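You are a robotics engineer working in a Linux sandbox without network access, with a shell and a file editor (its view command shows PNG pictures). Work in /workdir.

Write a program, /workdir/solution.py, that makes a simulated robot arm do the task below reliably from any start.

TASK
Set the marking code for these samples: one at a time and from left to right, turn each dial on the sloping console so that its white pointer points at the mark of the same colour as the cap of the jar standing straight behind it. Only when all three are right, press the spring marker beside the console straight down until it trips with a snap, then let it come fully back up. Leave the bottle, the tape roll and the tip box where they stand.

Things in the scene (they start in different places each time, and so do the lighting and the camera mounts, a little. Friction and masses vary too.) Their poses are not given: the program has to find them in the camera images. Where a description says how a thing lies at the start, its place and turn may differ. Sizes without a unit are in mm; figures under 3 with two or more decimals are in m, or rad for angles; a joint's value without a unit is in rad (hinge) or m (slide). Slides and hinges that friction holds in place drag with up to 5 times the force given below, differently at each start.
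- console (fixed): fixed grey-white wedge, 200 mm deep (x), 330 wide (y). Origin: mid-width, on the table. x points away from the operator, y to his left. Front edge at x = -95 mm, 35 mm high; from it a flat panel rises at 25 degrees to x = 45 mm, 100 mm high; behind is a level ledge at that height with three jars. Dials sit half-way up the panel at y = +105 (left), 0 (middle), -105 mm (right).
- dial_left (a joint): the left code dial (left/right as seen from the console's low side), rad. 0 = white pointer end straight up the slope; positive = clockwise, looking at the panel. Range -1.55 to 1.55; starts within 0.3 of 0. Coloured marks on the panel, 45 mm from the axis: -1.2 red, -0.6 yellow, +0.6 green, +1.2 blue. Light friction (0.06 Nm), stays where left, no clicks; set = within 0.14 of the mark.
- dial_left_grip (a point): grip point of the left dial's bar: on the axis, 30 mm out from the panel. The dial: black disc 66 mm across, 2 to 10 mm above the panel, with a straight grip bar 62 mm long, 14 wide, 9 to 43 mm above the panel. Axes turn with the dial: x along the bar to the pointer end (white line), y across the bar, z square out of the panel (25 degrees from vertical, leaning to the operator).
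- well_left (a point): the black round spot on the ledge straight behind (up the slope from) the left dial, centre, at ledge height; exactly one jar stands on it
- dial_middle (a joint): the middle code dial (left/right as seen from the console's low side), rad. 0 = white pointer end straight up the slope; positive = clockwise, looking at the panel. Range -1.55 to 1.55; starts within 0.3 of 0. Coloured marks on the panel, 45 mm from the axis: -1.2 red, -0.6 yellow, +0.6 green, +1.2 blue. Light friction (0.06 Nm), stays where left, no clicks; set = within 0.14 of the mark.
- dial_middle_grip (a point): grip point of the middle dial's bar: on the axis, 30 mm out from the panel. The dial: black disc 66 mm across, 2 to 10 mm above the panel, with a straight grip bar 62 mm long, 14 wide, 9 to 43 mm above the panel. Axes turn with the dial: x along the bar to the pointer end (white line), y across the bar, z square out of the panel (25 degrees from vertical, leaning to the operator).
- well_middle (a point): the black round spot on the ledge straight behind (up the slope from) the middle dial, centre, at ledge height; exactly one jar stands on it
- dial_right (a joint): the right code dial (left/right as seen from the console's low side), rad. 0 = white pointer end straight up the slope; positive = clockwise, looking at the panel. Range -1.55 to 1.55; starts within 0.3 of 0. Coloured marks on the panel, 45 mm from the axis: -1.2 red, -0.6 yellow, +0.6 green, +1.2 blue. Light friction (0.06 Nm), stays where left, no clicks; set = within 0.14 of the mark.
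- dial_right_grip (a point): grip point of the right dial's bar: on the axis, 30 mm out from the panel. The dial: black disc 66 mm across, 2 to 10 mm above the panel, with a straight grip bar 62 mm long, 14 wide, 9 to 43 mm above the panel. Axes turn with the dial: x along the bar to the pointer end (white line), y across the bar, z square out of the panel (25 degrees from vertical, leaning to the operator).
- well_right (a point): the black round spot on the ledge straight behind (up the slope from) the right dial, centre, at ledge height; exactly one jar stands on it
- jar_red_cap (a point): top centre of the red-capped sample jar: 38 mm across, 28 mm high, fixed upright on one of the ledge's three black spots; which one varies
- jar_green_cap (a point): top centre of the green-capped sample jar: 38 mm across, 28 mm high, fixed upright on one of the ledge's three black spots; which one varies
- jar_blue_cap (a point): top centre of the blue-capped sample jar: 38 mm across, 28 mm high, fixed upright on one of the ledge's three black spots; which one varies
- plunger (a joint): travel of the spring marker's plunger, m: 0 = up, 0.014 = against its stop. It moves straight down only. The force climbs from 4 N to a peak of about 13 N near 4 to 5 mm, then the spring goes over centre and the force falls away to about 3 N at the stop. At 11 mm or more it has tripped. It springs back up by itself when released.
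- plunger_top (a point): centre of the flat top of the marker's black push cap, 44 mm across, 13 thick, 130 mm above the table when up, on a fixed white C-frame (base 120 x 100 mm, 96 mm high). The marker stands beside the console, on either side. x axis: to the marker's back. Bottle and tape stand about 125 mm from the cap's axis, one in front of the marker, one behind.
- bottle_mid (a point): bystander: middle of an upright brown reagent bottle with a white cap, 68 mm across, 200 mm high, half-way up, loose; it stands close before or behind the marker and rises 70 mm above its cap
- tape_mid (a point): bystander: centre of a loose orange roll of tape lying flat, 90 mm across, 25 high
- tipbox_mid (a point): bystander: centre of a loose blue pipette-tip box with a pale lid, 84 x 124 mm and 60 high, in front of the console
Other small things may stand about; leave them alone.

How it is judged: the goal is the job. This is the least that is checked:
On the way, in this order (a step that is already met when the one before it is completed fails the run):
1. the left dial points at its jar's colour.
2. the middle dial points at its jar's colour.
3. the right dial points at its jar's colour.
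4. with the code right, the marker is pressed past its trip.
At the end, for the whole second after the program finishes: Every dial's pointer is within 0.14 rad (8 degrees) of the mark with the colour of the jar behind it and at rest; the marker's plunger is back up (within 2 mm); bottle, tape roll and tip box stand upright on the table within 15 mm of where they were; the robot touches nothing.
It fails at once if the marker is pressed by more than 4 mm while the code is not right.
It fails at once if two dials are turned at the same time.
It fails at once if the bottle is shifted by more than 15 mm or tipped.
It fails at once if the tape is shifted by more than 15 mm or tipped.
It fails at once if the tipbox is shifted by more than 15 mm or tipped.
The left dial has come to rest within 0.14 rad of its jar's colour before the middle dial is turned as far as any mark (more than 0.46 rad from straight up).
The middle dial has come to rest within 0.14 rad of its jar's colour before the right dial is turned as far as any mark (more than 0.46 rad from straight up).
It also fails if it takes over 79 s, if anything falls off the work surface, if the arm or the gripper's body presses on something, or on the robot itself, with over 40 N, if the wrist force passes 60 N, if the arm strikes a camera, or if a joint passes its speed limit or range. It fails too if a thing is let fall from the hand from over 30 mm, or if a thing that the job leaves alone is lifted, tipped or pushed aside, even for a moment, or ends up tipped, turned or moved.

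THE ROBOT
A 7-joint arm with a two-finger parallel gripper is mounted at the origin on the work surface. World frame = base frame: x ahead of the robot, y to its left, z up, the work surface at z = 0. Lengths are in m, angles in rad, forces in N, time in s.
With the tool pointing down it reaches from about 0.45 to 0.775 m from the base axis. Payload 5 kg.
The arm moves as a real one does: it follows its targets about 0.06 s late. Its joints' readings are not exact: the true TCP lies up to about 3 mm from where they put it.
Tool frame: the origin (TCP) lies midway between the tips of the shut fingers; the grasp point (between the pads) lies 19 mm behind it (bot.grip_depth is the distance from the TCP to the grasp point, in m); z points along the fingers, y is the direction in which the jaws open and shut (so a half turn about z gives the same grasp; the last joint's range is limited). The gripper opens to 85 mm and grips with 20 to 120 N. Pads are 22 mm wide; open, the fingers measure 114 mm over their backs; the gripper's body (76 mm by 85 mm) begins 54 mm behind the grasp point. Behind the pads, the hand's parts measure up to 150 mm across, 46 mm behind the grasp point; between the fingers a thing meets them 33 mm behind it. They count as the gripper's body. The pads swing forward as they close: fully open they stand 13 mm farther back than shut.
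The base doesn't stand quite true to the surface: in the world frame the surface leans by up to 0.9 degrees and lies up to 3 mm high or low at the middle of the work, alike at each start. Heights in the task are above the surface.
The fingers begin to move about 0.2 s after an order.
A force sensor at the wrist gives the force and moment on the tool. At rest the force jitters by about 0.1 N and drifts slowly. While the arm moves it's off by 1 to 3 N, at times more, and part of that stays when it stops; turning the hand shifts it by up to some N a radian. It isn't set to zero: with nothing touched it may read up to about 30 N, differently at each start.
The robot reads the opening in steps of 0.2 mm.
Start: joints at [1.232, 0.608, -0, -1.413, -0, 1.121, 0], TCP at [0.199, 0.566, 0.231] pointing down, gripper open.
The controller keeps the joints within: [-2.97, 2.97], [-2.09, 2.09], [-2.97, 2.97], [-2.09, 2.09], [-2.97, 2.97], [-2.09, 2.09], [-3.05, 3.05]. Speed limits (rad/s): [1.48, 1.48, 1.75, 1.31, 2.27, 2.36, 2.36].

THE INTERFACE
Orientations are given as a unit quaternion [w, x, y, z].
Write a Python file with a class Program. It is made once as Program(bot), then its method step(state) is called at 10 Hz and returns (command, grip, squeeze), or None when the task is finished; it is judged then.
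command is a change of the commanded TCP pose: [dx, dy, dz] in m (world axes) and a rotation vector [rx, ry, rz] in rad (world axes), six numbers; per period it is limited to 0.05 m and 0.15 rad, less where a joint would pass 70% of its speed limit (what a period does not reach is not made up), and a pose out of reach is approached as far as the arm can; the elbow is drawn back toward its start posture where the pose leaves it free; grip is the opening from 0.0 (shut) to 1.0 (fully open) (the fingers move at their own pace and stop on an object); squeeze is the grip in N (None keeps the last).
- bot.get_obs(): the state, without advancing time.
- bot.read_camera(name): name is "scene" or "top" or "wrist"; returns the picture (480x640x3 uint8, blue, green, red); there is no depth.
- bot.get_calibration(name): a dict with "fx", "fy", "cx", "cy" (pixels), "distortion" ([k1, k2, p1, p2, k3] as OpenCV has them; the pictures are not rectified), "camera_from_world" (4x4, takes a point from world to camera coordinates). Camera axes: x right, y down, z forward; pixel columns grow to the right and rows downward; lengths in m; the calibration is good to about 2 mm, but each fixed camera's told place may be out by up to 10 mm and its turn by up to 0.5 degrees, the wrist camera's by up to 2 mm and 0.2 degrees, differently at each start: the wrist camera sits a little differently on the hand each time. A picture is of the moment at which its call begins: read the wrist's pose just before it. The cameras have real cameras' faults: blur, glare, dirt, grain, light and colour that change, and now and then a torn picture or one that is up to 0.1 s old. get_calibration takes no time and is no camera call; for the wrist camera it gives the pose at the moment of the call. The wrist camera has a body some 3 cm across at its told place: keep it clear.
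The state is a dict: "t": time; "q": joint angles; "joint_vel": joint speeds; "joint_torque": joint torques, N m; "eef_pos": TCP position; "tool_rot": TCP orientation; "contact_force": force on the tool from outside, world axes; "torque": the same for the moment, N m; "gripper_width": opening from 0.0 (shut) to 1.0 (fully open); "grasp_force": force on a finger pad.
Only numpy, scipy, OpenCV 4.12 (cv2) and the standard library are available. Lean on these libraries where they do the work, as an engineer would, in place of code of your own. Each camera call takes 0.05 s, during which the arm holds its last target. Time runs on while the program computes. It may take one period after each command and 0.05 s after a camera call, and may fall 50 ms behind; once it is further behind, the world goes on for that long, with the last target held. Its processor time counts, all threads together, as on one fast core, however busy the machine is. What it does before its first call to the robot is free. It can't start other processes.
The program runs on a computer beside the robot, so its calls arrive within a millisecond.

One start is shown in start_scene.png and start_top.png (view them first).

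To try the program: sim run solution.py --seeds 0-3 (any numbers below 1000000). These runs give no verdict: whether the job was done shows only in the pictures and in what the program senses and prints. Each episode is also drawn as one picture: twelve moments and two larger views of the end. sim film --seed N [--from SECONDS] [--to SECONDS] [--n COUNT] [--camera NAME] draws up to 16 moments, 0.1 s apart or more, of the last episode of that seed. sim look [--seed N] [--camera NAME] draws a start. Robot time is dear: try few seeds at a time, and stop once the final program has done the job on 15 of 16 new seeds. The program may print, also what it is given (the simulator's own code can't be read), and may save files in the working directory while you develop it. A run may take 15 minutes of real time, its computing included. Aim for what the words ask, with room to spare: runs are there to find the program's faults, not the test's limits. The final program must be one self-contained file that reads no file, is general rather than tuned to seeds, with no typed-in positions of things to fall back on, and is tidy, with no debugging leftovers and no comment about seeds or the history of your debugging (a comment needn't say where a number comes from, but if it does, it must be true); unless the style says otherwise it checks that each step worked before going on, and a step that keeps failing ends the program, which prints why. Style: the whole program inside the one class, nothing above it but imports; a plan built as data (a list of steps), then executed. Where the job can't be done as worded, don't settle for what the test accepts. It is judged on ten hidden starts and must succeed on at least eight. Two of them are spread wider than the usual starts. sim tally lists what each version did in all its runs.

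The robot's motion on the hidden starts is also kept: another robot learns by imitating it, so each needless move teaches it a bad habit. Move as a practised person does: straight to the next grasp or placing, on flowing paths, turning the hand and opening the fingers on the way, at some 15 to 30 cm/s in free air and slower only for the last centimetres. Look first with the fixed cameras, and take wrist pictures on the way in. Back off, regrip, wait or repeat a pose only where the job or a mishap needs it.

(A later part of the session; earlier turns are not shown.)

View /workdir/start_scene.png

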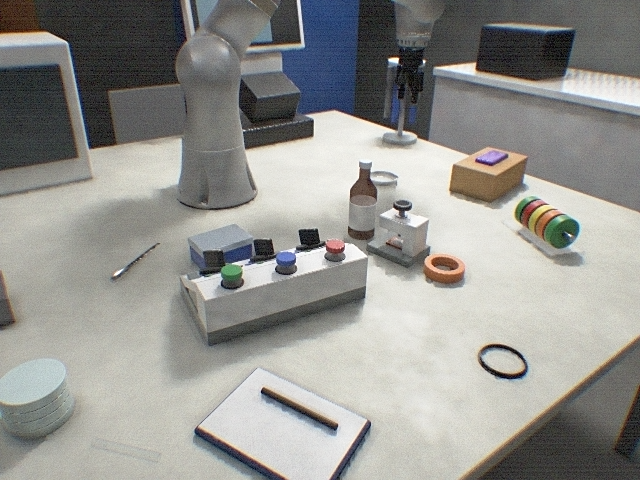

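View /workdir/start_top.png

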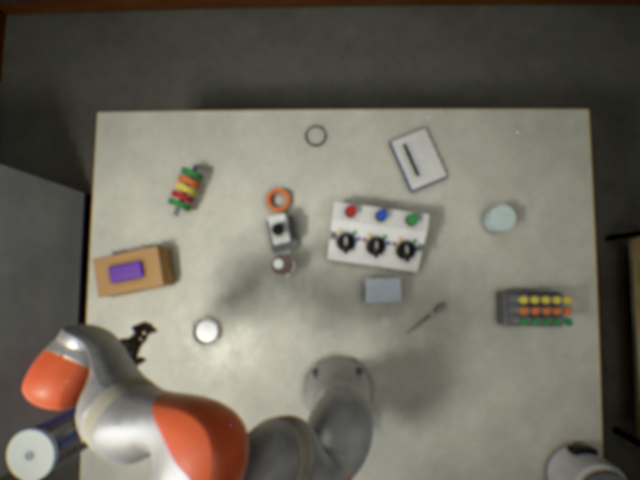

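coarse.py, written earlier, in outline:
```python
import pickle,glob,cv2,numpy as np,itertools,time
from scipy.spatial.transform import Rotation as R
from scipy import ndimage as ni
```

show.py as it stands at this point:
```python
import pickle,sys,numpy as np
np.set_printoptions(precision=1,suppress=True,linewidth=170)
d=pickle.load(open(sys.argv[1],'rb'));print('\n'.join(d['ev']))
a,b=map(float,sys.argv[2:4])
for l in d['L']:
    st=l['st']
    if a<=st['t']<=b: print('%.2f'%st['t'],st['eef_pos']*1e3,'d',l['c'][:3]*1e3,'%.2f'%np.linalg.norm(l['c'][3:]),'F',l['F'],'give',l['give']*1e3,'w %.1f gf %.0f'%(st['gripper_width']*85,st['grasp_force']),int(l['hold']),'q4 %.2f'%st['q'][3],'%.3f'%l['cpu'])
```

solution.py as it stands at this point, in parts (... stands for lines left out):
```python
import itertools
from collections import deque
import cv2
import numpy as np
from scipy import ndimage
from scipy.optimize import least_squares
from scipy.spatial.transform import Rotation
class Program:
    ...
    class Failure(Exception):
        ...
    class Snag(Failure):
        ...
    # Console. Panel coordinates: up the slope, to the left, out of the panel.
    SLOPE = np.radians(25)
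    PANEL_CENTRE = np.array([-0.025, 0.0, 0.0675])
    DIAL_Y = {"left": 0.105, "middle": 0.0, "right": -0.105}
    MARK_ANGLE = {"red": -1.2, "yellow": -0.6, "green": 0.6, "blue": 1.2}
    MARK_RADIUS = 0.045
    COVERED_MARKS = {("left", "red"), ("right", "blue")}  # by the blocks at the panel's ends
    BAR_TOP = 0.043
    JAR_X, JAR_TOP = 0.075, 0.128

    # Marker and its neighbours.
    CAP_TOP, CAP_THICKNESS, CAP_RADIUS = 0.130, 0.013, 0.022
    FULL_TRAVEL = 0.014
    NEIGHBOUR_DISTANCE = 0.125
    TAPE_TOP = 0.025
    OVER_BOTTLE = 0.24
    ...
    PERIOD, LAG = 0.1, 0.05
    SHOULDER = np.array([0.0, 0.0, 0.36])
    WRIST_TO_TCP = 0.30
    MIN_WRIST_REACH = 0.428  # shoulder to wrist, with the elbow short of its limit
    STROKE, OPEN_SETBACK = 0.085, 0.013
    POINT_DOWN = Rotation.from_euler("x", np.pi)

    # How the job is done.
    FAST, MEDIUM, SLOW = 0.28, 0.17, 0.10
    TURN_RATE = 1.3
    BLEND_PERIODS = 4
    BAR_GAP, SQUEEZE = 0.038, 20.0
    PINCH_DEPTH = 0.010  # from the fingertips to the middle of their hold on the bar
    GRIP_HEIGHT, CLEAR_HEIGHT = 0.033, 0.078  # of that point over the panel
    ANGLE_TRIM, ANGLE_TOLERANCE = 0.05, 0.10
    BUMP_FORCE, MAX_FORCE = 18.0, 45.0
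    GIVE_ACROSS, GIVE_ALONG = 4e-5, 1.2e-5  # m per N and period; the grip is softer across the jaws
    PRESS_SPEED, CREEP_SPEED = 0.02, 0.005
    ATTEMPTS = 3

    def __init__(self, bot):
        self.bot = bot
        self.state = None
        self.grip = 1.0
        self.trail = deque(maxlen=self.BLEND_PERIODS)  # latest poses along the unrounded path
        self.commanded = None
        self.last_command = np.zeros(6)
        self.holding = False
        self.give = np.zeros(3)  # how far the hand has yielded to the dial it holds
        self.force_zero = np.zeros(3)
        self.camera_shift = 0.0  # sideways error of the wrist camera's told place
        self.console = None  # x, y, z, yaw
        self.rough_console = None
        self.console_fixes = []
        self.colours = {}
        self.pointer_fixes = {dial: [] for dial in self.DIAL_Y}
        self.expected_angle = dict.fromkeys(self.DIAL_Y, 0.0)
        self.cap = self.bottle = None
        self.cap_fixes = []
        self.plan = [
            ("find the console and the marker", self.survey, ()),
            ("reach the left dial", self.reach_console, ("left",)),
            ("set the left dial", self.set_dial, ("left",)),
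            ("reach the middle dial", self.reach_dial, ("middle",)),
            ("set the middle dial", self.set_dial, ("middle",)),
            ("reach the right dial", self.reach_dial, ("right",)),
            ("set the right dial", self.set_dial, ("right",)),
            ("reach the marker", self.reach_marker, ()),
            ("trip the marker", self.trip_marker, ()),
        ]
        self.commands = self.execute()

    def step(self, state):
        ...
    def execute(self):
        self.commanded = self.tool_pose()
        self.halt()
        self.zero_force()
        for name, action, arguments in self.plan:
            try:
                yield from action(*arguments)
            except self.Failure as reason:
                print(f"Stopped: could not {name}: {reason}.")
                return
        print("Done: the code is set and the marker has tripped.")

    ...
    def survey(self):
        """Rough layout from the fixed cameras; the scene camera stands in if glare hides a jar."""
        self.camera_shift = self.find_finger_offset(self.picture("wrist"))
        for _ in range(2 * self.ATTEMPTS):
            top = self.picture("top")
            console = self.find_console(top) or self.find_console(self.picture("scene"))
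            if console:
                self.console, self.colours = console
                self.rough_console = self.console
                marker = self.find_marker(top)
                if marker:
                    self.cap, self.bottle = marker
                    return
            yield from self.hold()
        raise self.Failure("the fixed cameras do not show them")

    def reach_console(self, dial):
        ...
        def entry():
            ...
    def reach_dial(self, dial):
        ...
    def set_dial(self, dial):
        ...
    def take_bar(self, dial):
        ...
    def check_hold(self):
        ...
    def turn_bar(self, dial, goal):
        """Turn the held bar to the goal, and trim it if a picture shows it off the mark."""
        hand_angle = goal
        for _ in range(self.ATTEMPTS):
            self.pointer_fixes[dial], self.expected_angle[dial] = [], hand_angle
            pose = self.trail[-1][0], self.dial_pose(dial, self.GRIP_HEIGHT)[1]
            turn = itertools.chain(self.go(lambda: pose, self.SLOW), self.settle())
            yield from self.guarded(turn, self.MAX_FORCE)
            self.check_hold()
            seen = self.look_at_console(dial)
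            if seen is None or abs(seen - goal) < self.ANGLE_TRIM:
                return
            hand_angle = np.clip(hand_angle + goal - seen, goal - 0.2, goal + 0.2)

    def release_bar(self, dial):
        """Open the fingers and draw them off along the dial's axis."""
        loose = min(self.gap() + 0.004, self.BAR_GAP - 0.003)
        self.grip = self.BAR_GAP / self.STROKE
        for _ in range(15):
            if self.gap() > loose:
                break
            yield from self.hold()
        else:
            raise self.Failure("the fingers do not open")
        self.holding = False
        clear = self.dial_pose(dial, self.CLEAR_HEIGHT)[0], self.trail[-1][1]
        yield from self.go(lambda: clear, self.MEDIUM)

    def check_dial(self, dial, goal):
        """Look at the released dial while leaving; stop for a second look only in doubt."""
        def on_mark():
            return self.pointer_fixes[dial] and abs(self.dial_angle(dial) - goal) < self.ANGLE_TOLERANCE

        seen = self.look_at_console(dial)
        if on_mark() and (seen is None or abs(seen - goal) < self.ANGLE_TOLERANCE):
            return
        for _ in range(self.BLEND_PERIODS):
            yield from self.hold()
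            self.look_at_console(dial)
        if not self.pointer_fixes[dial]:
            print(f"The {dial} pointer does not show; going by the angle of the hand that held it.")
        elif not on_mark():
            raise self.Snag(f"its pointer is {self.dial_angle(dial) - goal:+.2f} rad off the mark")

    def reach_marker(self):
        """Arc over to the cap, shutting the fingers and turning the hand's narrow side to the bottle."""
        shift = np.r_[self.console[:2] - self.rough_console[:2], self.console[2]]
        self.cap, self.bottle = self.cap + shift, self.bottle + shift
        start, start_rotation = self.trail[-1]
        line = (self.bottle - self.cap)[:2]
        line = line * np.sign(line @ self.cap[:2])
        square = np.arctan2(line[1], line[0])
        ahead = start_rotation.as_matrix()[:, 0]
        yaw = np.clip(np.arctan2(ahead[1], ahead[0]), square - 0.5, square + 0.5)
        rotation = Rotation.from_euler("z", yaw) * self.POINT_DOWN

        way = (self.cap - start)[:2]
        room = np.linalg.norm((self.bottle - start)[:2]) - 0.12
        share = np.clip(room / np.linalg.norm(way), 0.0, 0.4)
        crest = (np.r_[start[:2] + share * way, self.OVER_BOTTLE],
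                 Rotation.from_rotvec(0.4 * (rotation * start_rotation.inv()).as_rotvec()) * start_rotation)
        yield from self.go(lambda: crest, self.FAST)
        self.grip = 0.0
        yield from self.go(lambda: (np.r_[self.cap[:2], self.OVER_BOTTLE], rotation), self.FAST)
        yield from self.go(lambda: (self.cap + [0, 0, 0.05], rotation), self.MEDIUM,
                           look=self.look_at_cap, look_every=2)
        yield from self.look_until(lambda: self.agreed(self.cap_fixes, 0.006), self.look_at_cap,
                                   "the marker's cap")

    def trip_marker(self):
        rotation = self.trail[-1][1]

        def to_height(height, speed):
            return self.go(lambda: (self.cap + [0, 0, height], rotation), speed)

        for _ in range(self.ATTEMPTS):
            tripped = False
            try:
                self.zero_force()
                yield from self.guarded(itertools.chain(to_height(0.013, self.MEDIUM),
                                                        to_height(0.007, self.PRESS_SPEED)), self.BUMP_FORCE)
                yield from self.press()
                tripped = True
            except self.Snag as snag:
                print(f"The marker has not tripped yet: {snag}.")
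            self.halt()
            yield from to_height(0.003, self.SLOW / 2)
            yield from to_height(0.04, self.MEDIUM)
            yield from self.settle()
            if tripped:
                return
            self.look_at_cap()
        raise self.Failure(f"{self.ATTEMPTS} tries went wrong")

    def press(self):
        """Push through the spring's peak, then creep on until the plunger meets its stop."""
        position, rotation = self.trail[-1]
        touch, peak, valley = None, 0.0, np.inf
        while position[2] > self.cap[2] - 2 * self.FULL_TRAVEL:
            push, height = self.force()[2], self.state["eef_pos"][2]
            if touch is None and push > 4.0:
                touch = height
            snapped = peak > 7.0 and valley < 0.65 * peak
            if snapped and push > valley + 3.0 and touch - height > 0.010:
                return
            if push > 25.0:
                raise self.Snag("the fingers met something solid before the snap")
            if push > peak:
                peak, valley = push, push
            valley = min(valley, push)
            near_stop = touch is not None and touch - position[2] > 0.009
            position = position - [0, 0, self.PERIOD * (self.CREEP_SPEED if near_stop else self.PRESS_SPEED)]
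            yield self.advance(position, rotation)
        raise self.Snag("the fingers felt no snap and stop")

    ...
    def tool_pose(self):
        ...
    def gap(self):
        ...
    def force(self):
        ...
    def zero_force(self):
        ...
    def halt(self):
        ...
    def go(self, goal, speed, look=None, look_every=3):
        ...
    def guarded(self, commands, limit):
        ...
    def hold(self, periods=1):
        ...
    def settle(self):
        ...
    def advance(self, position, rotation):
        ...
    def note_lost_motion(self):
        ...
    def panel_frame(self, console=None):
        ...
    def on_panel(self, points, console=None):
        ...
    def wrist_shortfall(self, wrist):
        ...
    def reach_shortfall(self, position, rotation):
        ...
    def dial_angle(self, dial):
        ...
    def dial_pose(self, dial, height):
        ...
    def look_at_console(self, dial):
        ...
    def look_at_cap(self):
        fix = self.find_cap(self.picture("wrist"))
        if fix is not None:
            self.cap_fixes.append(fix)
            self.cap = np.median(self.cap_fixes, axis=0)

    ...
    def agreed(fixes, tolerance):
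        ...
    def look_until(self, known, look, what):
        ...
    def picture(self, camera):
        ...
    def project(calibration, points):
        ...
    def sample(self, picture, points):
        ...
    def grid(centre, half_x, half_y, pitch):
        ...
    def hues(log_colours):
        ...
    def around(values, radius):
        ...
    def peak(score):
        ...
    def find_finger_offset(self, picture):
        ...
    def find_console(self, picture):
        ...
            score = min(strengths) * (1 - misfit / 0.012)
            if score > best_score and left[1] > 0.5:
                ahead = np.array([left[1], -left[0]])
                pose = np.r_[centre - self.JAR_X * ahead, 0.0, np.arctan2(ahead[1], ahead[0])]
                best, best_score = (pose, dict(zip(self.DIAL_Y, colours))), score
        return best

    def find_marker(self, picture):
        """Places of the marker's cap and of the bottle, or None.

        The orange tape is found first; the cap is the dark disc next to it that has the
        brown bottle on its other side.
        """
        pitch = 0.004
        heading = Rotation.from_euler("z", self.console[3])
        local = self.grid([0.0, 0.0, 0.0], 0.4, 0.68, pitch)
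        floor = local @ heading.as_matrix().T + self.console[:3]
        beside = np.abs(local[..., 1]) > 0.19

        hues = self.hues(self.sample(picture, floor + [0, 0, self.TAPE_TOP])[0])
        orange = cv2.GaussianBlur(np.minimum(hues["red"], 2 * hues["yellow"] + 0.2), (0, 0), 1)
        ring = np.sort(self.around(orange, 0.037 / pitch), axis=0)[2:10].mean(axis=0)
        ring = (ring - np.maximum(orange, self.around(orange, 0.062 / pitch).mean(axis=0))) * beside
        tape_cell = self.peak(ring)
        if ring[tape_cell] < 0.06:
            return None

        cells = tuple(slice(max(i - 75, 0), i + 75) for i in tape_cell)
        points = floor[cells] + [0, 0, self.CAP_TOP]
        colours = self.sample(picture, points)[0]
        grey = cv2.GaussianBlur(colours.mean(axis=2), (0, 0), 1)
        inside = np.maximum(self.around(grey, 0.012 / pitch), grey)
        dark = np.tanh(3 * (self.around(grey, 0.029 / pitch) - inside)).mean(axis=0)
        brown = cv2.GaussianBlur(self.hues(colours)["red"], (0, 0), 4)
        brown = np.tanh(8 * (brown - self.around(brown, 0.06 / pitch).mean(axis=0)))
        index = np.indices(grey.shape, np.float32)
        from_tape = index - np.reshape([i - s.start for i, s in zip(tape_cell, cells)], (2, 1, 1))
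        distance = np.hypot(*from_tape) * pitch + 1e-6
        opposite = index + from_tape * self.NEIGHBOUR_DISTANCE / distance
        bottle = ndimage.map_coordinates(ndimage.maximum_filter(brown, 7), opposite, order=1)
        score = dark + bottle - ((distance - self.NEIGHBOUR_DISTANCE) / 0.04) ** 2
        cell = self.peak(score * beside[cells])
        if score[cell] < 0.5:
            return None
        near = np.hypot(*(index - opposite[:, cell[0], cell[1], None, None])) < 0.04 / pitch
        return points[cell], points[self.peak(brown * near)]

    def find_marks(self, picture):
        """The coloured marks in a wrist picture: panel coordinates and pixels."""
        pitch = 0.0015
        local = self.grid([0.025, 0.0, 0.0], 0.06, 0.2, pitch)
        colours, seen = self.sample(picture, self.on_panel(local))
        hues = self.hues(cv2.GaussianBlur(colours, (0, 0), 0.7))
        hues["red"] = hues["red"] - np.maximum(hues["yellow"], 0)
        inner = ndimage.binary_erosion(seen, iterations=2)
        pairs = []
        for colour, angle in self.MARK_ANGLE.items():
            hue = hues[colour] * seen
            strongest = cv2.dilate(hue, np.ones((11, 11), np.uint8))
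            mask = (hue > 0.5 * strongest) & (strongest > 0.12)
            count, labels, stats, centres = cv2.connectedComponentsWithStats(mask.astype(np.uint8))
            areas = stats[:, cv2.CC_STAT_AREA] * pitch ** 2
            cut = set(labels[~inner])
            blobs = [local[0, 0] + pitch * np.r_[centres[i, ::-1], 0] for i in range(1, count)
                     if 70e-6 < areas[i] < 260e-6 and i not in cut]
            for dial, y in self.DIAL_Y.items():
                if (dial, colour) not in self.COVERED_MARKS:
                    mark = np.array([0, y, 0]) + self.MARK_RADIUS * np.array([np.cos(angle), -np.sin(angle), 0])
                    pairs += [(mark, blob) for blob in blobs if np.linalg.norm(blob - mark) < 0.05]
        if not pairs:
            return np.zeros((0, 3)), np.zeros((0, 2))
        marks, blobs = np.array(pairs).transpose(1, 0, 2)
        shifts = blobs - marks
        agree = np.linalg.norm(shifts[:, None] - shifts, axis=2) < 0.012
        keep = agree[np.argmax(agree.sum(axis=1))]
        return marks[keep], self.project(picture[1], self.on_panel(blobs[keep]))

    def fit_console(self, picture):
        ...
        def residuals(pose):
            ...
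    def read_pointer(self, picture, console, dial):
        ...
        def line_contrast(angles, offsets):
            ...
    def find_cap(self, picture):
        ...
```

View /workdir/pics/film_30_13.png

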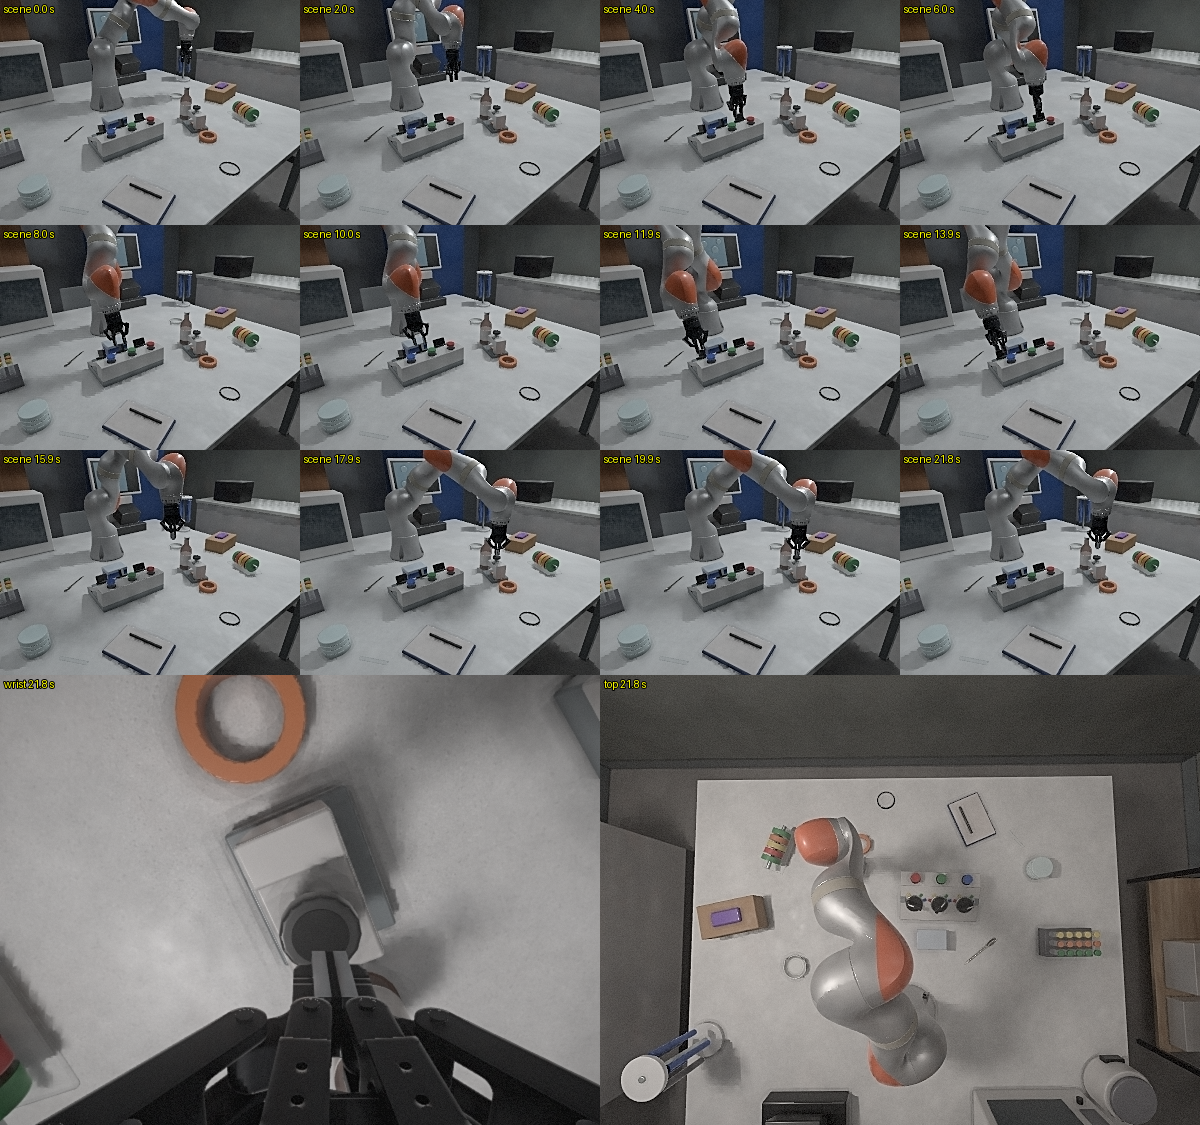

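```bash
cd /workdir; python3 - <<'E'
s=open('solution.py').read()
def rep(a,b):
    global s
    assert s.count(a)==1,a
    s=s.replace(a,b)
def block(a,b,new):
    global s
    i=s.index(a);j=s.index(b,i);s=s[:i]+new+s[j:]
rep("    BAR_TOP = 0.043\n","    BAR_TOP, BAR_WIDTH = 0.043, 0.014\n")
rep('''            turn = itertools.chain(self.go(lambda: pose, self.SLOW), self.settle())
            yield from self.guarded(turn, self.MAX_FORCE)
''','''            turn = itertools.chain(self.go(lambda: pose, self.SLOW), self.settle())
            for command in self.guarded(turn, self.MAX_FORCE):
                self.ease_grip(held)
                yield command
''')
rep("        hand_angle = goal\n","        hand_angle, held = goal, self.gap()\n")
rep('''    def release_bar(self''','''    def ease_grip(self, held):
        """A bar that leans between the pads takes more room; open by as much, less a firm bite."""
        lean = np.arcsin(abs(self.trail[-1][1].as_matrix()[:, 1] @ self.panel_frame()[1][:, 2]))
        opening = self.BAR_WIDTH * np.cos(lean) + 2 * self.PINCH_DEPTH * np.sin(lean) - self.BITE
        self.grip = opening / self.STROKE if opening > held else 0.0

    def release_bar(self''')
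rep("    BAR_GAP, SQUEEZE = 0.038, 20.0","    BAR_GAP, BITE, SQUEEZE = 0.038, 0.002, 20.0")
block("        self.plan = [","        self.commands =",'''        self.plan = [  # name, action, arguments, and the force that ends a move through free air
            ("find the console and the marker", self.survey, (), np.inf),
            ("reach the left dial", self.reach_console, ("left",), self.BUMP_FORCE),
            ("set the left dial", self.set_dial, ("left",), np.inf),
            ("reach the middle dial", self.reach_dial, ("middle",), self.BUMP_FORCE),
            ("set the middle dial", self.set_dial, ("middle",), np.inf),
            ("reach the right dial", self.reach_dial, ("right",), self.BUMP_FORCE),
            ("set the right dial", self.set_dial, ("right",), np.inf),
            ("reach the marker", self.reach_marker, (), self.BUMP_FORCE),
            ("trip the marker", self.trip_marker, (), np.inf),
        ]
''')
rep("BUMP_FORCE, MAX_FORCE = 18.0","BUMP_FORCE, MAX_FORCE = 20.0")
rep("for name, action, arguments in self.plan","for name, action, arguments, force_limit in self.plan")
rep("yield from action(*arguments)","yield from self.guarded(action(*arguments), force_limit)")
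rep("        self.cap = self.bottle = None\n","        self.cap = self.rough_cap = self.bottle = None\n")
rep("        self.cap, self.bottle = self.cap + shift, self.bottle + shift\n","        self.cap = self.rough_cap = self.rough_cap + shift\n        self.bottle = self.bottle + shift\n")
rep("self.cap, self.bottle = marker","self.rough_cap, self.bottle = marker")
rep("np.median(self.cap_fixes, axis=0)","np.median([self.rough_cap, *self.cap_fixes], axis=0)")
rep("self.cap_fixes, 0.006","self.cap_fixes, 0.004")
rep("strongest > 0.12","strongest > 0.09")
block('''        heading = Rotation.from_euler("z", self.console[3])''','''
        hues = self.hues(self.sample(picture, floor''','''        floor = self.grid([*self.console[:2], 0.0], 0.42, 0.7, pitch)
        local = (floor - self.console[:3]) @ Rotation.from_euler("z", self.console[3]).as_matrix()
        beside = (np.abs(local[..., 1]) > 0.18) | (np.abs(local[..., 0]) > 0.13)
''')
open('solution.py','w').write(s)
E
cat > t4.py <<'E'
from coarse import *
src=open('solution.py').read().replace("        if ring[tape_cell] <","        r2=ring.copy();r2[max(tape_cell[0]-15,0):tape_cell[0]+15,max(tape_cell[1]-15,0):tape_cell[1]+15]=0;print('%.2f %.2f'%(ring.max(),r2.max()),end=' ')\n        if ring[tape_cell] <")
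exec(src);P=Program(None)
for d in D:
    pic=(d['top'][0][1],d['top'][1]);P.console=P.find_console(pic)[0];print(*P.find_marker(pic))
E
python3 t4.py; cat solution.py hooks.txt > dev.py; sim run dev.py --seeds 13;  python3 show.py $(ls data/run*|tail -1) 4.1 6.3 | cut -c1-140
cat > pics.py <<'E'
import pickle,sys,cv2,numpy as np
rows=[]
for f in sys.argv[1:]:
    d=pickle.load(open(f,'rb'));w=[p for p in d['PICS'] if p[0]=='wrist']
    ts=[float(e.split()[0]) for e in d['ev'] if 'look' in e and 'hold=0' in e and any('hold=1' in x and 0<float(e.split()[0])-float(x.split()[0])<.9 for x in d['ev'])]
    ims=[min(w,key=lambda p:abs(p[2]-t))[1][0] for t in ts][-3:]+[w[-1][1][0]]
    while len(ims)<4: ims.append(ims[0]*0)
    rows.append(np.hstack([cv2.resize(i[:400],(400,250)) for i in ims]))
cv2.imwrite('m.png',np.vstack(rows))
E
python3 - <<'E'
import pickle,glob,cv2,numpy as np
d=pickle.load(open(sorted(glob.glob('/workdir/data/run*'))[-1],'rb'))
w=[p[1][0] for p in d['PICS'] if p[0]=='wrist'];cv2.imwrite('/workdir/m.png',np.hstack(w[4:6]))
E
```

View /workdir/m.png

```text
0.38 0.11 [ 0.582 -0.123  0.13 ] [ 0.458 -0.103  0.13 ]
0.35 0.05 [0.562 0.105 0.13 ] [0.67  0.109 0.13 ]
0.40 0.14 [ 0.559 -0.246  0.13 ] [ 0.463 -0.146  0.13 ]
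0.32 0.10 [0.583 0.195 0.13 ] [0.455 0.183 0.13 ]
0.41 0.08 [ 0.639 -0.075  0.13 ] [ 0.511 -0.031  0.13 ]
0.33 0.10 [ 0.515 -0.118  0.13 ] [ 0.623 -0.094  0.13 ]
0.38 0.09 [0.688 0.117 0.13 ] [0.768 0.033 0.13 ]
0.37 0.18 [0.618 0.208 0.13 ] [0.73  0.236 0.13 ]
0.47 0.16 [ 0.614 -0.176  0.13 ] [ 0.486 -0.156  0.13 ]
0.34 0.09 [0.659 0.111 0.13 ] [0.771 0.119 0.13 ]
0.39 0.13 [ 0.576 -0.19   0.13 ] [ 0.672 -0.138  0.13 ]
0.29 0.15 [ 0.497 -0.193  0.13 ] [ 0.401 -0.089  0.13 ]
0.42 0.05 [0.525 0.114 0.13 ] [0.405 0.134 0.13 ]
0.39 0.11 [0.607 0.191 0.13 ] [0.715 0.203 0.13 ]
0.33 0.08 [0.627 0.245 0.13 ] [0.499 0.273 0.13 ]
0.38 0.19 [ 0.539 -0.248  0.13 ] [ 0.647 -0.28   0.13 ]
0.45 0.05 [0.487 0.205 0.13 ] [0.579 0.253 0.13 ]
0.33 0.07 [0.465 0.103 0.13 ] [0.349 0.107 0.13 ]
0.41 0.11 [ 0.541 -0.175  0.13 ] [ 0.653 -0.183  0.13 ]
0.41 0.07 [0.552 0.196 0.13 ] [0.664 0.172 0.13 ]
seed 13: ran (21.85 s)
  peaks (forces smoothed over 0.04 s; joint_speed as a share of its limit): {'wrist_N': 14.26, 'joint_speed': 0.62}
  printed:
    Done: the code is set and the marker has tripped.
    data/run_1799216227597.pkl {'left': 'red', 'middle': 'green', 'right': 'blue'} [ 0.49  -0.14   0.002 -0.037]
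    shift -0.3 maxgf 49 holdF 14 final angles [0.016, 0.002, -0.001] minq4 -2.048
seed 13 drawn, picture: /workdir/pics/film_31_13.png
1 run
2.40 look left hold=0 ang=-0.256 fix=[ 491.4 -140.4    3.4  -39.6]
2.75 look left hold=0 ang=-0.27 fix=[ 491.5 -139.6    3.   -34.7]
3.10 look left hold=0 ang=-0.273 fix=[ 491.  -139.2    2.9  -35.1]
5.65 look left hold=1 ang=-1.167 fix=None
6.30 look left hold=0 ang=-1.184 fix=None
7.35 look middle hold=0 ang=0.159 fix=[ 490.3 -139.9    2.5  -40. ]
9.40 look middle hold=1 ang=0.603 fix=[ 489.9 -140.     2.4  -37.4]
10.05 look middle hold=0 ang=0.602 fix=[ 489.7 -140.     2.3  -38.4]
10.80 look right hold=0 ang=-0.094 fix=[ 489.7 -139.7    2.7  -35.3]
13.45 look right hold=1 ang=1.174 fix=None
14.10 look right hold=0 ang=1.199 fix=None
16.25 cap [616.5 237.7 132.5] prior [617.9 240.1 132.5]
16.50 cap [615.8 241.3 132.5] prior [617.2 238.9 132.5]
4.15 [456.7 -33.1  90.4] d [0. 0. 0.] 0.00 F [0. 0. 0.] give [0. 0. 0.] w 38.0 gf 0 1 q4 -2.00 0.000
4.25 [456.8 -33.1  90.5] d [0. 0. 0.] 0.00 F [-0.1  0.2  0.2] give [0. 0. 0.] w 24.8 gf 0 1 q4 -2.00 0.001
4.35 [456.6 -32.8  90.5] d [-0.1  0.2  0.1] 0.00 F [-2.4  6.2  8.2] give [-0.1  0.2  0.1] w 15.0 gf 23 1 q4 -2.00 0.000
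4.45 [456.6 -32.7  90.6] d [-0.   0.1  0. ] 0.03 F [-2.1  4.9  5. ] give [-0.1  0.3  0.1] w 15.0 gf 23 1 q4 -2.00 0.002
4.55 [456.6 -32.7  90.6] d [-0.  0.  0.] 0.06 F [-1.2  3.1  3.4] give [-0.1  0.3  0.1] w 15.0 gf 24 1 q4 -2.00 0.000
4.65 [456.6 -32.7  90.6] d [-0.  0.  0.] 0.09 F [-0.7  2.9  1.1] give [-0.1  0.3  0.1] w 15.0 gf 29 1 q4 -2.00 0.001
4.75 [456.6 -32.7  90.6] d [-0.  0.  0.] 0.12 F [-1.2  2.7  1. ] give [-0.1  0.3  0.1] w 15.0 gf 38 1 q4 -2.00 0.001
4.85 [456.6 -32.7  90.6] d [-0.  0.  0.] 0.12 F [-1.1  3.   1.7] give [-0.1  0.4  0.1] w 15.1 gf 49 1 q4 -2.00 0.000
4.95 [456.6 -32.6  90.6] d [-0.1  0.1  0. ] 0.12 F [-2.8  3.6  3.9] give [-0.2  0.4  0.1] w 15.9 gf 40 1 q4 -2.00 0.000
5.05 [456.5 -32.5  90.6] d [-0.1  0.1  0. ] 0.12 F [-3.   4.   5.3] give [-0.3  0.5  0.2] w 16.5 gf 38 1 q4 -2.00 0.000
5.15 [456.4 -32.5  90.6] d [-0.   0.1  0. ] 0.12 F [-0.3  6.1  2.5] give [-0.3  0.5  0.2] w 17.0 gf 36 1 q4 -2.00 0.002
5.25 [456.4 -32.4  90.6] d [-0.1  0.1  0. ] 0.09 F [-1.9  6.6  1.1] give [-0.4  0.6  0.2] w 17.4 gf 34 1 q4 -2.00 0.000
5.35 [456.3 -32.3  90.6] d [-0.1  0.   0. ] 0.06 F [-1.7  5.2  2.2] give [-0.5  0.7  0.2] w 17.7 gf 32 1 q4 -2.00 0.000
5.45 [456.2 -32.3  90.7] d [-0.1  0.1  0. ] 0.03 F [-2.7  5.5  2.1] give [-0.5  0.7  0.2] w 18.1 gf 29 1 q4 -2.00 0.000
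5.55 [456.2 -32.2  90.7] d [-0.  0.  0.] 0.00 F [-1.6  4.4  1.7] give [-0.6  0.7  0.2] w 18.4 gf 26 1 q4 -2.00 0.000
5.65 [456.2 -32.2  90.7] d [-0.  0.  0.] 0.00 F [-1.5  4.1  1.5] give [-0.6  0.8  0.2] w 18.4 gf 27 1 q4 -2.00 0.044
5.80 [456.2 -32.2  90.7] d [-0.  0.  0.] 0.00 F [-1.2  3.5  1.4] give [-0.6  0.8  0.2] w 18.4 gf 26 1 q4 -2.01 0.001
5.90 [456.2 -32.2  90.7] d [-0.  0.  0.] 0.00 F [-1.   3.2  0.8] give [-0.6  0.8  0.2] w 18.4 gf 26 1 q4 -2.01 0.001
6.00 [456.1 -32.3  90.7] d [-1.4 -0.2  3.3] 0.00 F [ 0.1 -0.1  0.3] give [-0.4  0.6  0.2] w 31.5 gf 0 0 q4 -2.01 0.000
6.10 [455.3 -32.5  92.5] d [-3.  -0.1  6.7] 0.00 F [0.  0.3 0.1] give [-0.3  0.4  0.1] w 38.0 gf 0 0 q4 -2.01 0.002
6.20 [453.  -32.5  97.6] d [-4.7  0.  10.2] 0.00 F [0.2 0.5 0.4] give [-0.2  0.3  0.1] w 38.0 gf 0 0 q4 -2.01 0.000
6.30 [449.1 -32.6 106.2] d [-4.8 -2.5 10.2] 0.03 F [ 0.4  0.1 -0. ] give [-0.2  0.2  0.1] w 38.0 gf 0 0 q4 -2.02 0.044
```

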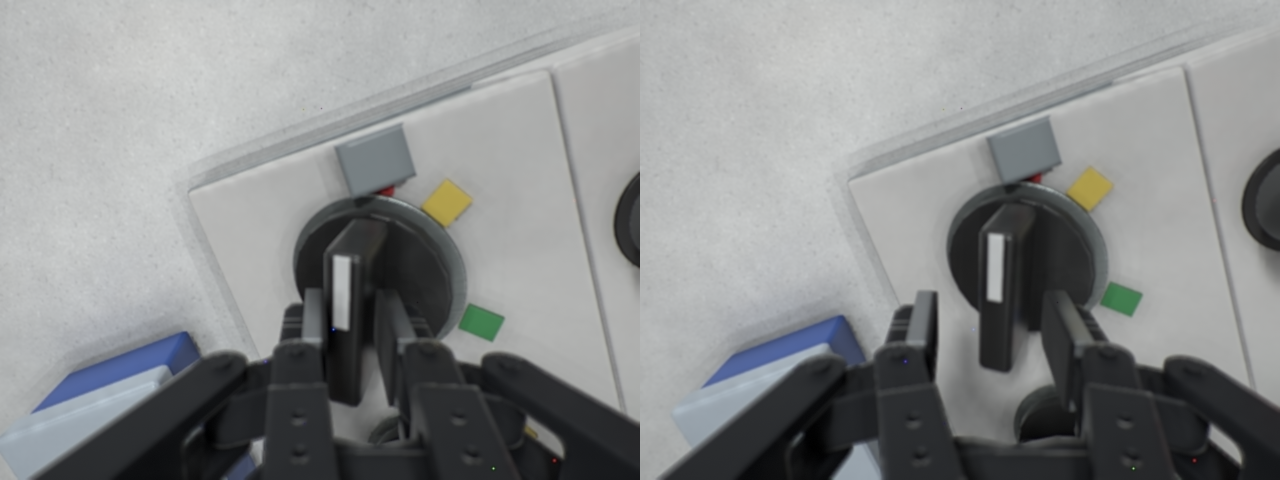

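```bash
cd /workdir; python3 - <<'E'
s=open('solution.py').read()
def rep(a,b):
    global s
    assert s.count(a)==1,a
    s=s.replace(a,b)
def block(a,b,new):
    global s
    i=s.index(a);j=s.index(b,i);s=s[:i]+new+s[j:]
block("    def find_marker","    def find_marks",'''    def find_marker(self, picture):
        """Places of the marker's cap and of the bottle, or None. The search starts from the orange tape."""
        pitch = 0.004
        floor = self.grid([*self.console[:2], 0.0], 0.42, 0.7, pitch)
        local = (floor - self.console[:3]) @ Rotation.from_euler("z", self.console[3]).as_matrix()
        beside = (np.abs(local[..., 1]) > 0.18) | (np.abs(local[..., 0]) > 0.13)
        hues = self.hues(self.sample(picture, floor + [0, 0, self.TAPE_TOP])[0])
        orange = cv2.GaussianBlur(np.minimum(hues["red"], 2 * hues["yellow"] + 0.2), (0, 0), 1)
        ring = np.sort(self.around(orange, 0.037 / pitch), axis=0)[2:10].mean(axis=0)
        ring = (ring - np.maximum(orange, self.around(orange, 0.062 / pitch).mean(axis=0))) * beside
        peaks = (ring == ndimage.maximum_filter(ring, 25)) & (ring > max(0.05, 0.4 * ring.max()))
        best, best_score = None, 0.9
        for cell in sorted(map(tuple, np.argwhere(peaks)), key=lambda cell: -ring[cell])[:4]:
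            score, cap, bottle = self.marker_beside(picture, floor[cell])
            score += 3 * ring[cell]
            if score > best_score:
                best, best_score = (cap, bottle), score
        return best

    def marker_beside(self, picture, tape):
        """The dark disc next to the tape with the brown bottle on its other side: score, cap, bottle."""
        pitch, half = 0.004, 0.3
        points = self.grid([*tape[:2], self.CAP_TOP], half, half, pitch)
        colours = self.sample(picture, points)[0]
        grey = cv2.GaussianBlur(colours.mean(axis=2), (0, 0), 1)
        inside = np.maximum(self.around(grey, 0.012 / pitch), grey)
        dark = np.tanh(3 * (self.around(grey, 0.029 / pitch) - inside)).mean(axis=0)
        brown = cv2.GaussianBlur(self.hues(colours)["red"], (0, 0), 4)
        brown = np.tanh(8 * (brown - self.around(brown, 0.06 / pitch).mean(axis=0)))
        index = np.indices(grey.shape, np.float32)
        from_tape = index - half / pitch
        distance = np.hypot(*from_tape) * pitch + 1e-6
        opposite = index + from_tape * self.NEIGHBOUR_DISTANCE / distance
        bottle = ndimage.map_coordinates(ndimage.maximum_filter(brown, 7), opposite, order=1)
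        off_console = np.linalg.norm(points[..., :2] - self.console[:2], axis=2) > 0.19
        score = (dark + bottle - ((distance - self.NEIGHBOUR_DISTANCE) / 0.04) ** 2) * off_console
        cell = self.peak(score)
        near = np.hypot(*(index - opposite[:, cell[0], cell[1], None, None])) < 0.04 / pitch
        return score[cell], points[cell], points[self.peak(np.where(near, brown, -np.inf))]

''')
block('''            console = self.find_console(top)''','''                marker = self.find''','''            from_top = self.find_console(top)
            console = from_top or self.find_console(self.picture("scene"))
            if console:
                self.console, self.colours = console
                self.top_console = self.console if from_top else None
''')
rep("        self.rough_console = None\n","        self.top_console = None  # as the top camera saw it; the marker shares its error\n")
rep("        shift = np.r_[self.console[:2] - self.rough_console[:2], self.console[2]]\n","        shift = np.zeros(3) if self.top_console is None else (self.console - self.top_console)[:3]\n")
block("        seen = self.look_at_console(dial)\n        if on_mark()","    def reach_marker",'''        seen = self.look_at_console(dial)
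        if not on_mark() or (seen is not None and abs(seen - goal) > self.ANGLE_TOLERANCE):
            for _ in range(self.BLEND_PERIODS):
                yield from self.hold()
                self.look_at_console(dial)
        error = self.dial_angle(dial) - goal
        if not self.pointer_fixes[dial]:
            print(f"The {dial} pointer does not show; going by the angle of the hand that held it.")
        elif on_mark():
            print(f"The {dial} dial points at {self.colours[dial]} ({error:+.2f} rad).")
        else:
            raise self.Snag(f"its pointer is {error:+.2f} rad off the mark")

''')
block("    def trip_marker","    def press",'''    def trip_marker(self):
        for _ in range(self.ATTEMPTS):
            try:
                self.zero_force()
                yield from self.guarded(self.go_over_cap(0.013, self.MEDIUM), self.BUMP_FORCE)
                yield from self.guarded(self.go_over_cap(0.007, self.PRESS_SPEED), self.BUMP_FORCE)
                yield from self.press()
            except self.Snag as snag:
                print(f"The marker has not tripped yet: {snag}.")
                yield from self.let_up()
                self.look_at_cap()
                continue
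            if not (yield from self.let_up()):
                raise self.Failure("the plunger did not follow the fingers back up")
            return
        raise self.Failure(f"{self.ATTEMPTS} tries went wrong")

    def go_over_cap(self, height, speed, **looking):
        rotation = self.trail[-1][1]
        yield from self.go(lambda: (self.cap + [0, 0, height], rotation), speed, **looking)

    def let_up(self):
        """Ease off the cap and leave it. Returns whether the spring was felt to come back over centre."""
        self.halt()
        bottom, followed = self.state["eef_pos"][2], False
        for command in itertools.chain(self.go_over_cap(0.003, self.SLOW / 2),
                                       self.go_over_cap(0.04, self.MEDIUM), self.settle()):
            yield command
            followed |= self.state["eef_pos"][2] > bottom + 0.005 and self.force()[2] > 5.0
        return followed

''')
rep('''        yield from self.go(lambda: (self.cap + [0, 0, 0.05], rotation), self.MEDIUM,
                           look=self.look_at_cap, look_every=2)
''','''        yield from self.go_over_cap(0.05, self.MEDIUM, look=self.look_at_cap, look_every=2)
''')
rep('''touch - height > 0.010:
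''','''touch - height > 0.010:
                print(f"The marker snapped at {peak:.0f} N and met its stop "
                      f"{1000 * (touch - height):.1f} mm after it was first felt.")
''')
rep('''        print("Done: the code is set and the marker has tripped.")''','''        print("Done: the code is set, and the marker has tripped and come back up.")''')
open('solution.py','w').write(s)
E
cat > t4.py <<'E'
from coarse import *
from solution import Program
P=Program(None);o=P.marker_beside
def f(*a):
    r=o(*a);print('%.2f'%r[0],end=' ');return r
P.marker_beside=f
for d in D:
    pic=(d['top'][0][1],d['top'][1]);P.console=P.find_console(pic)[0];print(*P.find_marker(pic))
E
python3 t4.py
cat solution.py hooks.txt - > fault.py <<'E'

_Q=Program
class Program(_Q):
    done=set()
    def once(s,k):
        r=k not in s.done; s.done.add(k); return r
    def turn_bar(s,d,g):
        if d=='middle' and s.once('m'): g-=0.2*np.sign(g)
        yield from super().turn_bar(d,g)
    def read_pointer(s,p,c,d):
        a=super().read_pointer(p,c,d)
        return a+.08 if d=='left' and s.holding and a is not None and s.once('l') else a
    def check_hold(s):
        if s.pointer_fixes['right'] and s.once('r'): raise s.Snag('injected')
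        super().check_hold()
    def press(s):
        if s.once('p'): raise s.Snag('injected')
        yield from super().press()
E
sim run fault.py --seeds 2
```

```text
1.44 [ 0.582 -0.123  0.13 ] [ 0.458 -0.103  0.13 ]
1.84 [0.562 0.105 0.13 ] [0.67  0.109 0.13 ]
1.47 [ 0.559 -0.246  0.13 ] [ 0.463 -0.146  0.13 ]
1.36 [0.583 0.195 0.13 ] [0.455 0.183 0.13 ]
1.69 [ 0.639 -0.075  0.13 ] [ 0.511 -0.031  0.13 ]
1.74 [ 0.515 -0.118  0.13 ] [ 0.623 -0.094  0.13 ]
1.67 [0.688 0.117 0.13 ] [0.768 0.033 0.13 ]
1.49 0.73 [0.618 0.208 0.13 ] [0.73  0.236 0.13 ]
1.62 [ 0.614 -0.176  0.13 ] [ 0.486 -0.156  0.13 ]
1.67 [0.659 0.111 0.13 ] [0.771 0.119 0.13 ]
1.76 [ 0.576 -0.19   0.13 ] [ 0.672 -0.138  0.13 ]
1.21 0.61 [ 0.497 -0.193  0.13 ] [ 0.401 -0.089  0.13 ]
1.59 [0.525 0.114 0.13 ] [0.405 0.134 0.13 ]
1.57 [0.607 0.191 0.13 ] [0.715 0.203 0.13 ]
1.36 [0.627 0.245 0.13 ] [0.499 0.273 0.13 ]
1.30 0.95 [ 0.539 -0.248  0.13 ] [ 0.647 -0.28   0.13 ]
1.78 [0.487 0.205 0.13 ] [0.579 0.253 0.13 ]
1.59 [0.465 0.103 0.13 ] [0.349 0.107 0.13 ]
1.64 [ 0.541 -0.175  0.13 ] [ 0.653 -0.183  0.13 ]
1.41 [0.552 0.196 0.13 ] [0.664 0.172 0.13 ]
seed 2: ran (28.6 s)
  peaks (forces smoothed over 0.04 s; joint_speed as a share of its limit): {'wrist_N': 13.76, 'joint_speed': 0.68}
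  printed:
    The left dial points at green (-0.00 rad).
    The middle dial is not set yet: its pointer is +0.20 rad off the mark.
    The middle dial points at red (+0.00 rad).
    The right dial is not set yet: injected.
    The right dial points at blue (+0.00 rad).
    The marker has not tripped yet: injected.
    The marker snapped at 12 N and met its stop 12.9 mm after it was first felt.
    Done: the code is set, and the marker has tripped and come back up.
    data/run_1799216358792.pkl {'left': 'green', 'middle': 'red', 'right': 'blue'} [ 0.565  0.186  0.    -0.211]
    shift -1.0 maxgf 40 holdF 11 final angles [0.003, 0.003, 0.01] minq4 -2.044
seed 2 drawn, picture: /workdir/pics/film_32_2.png
1 run
```

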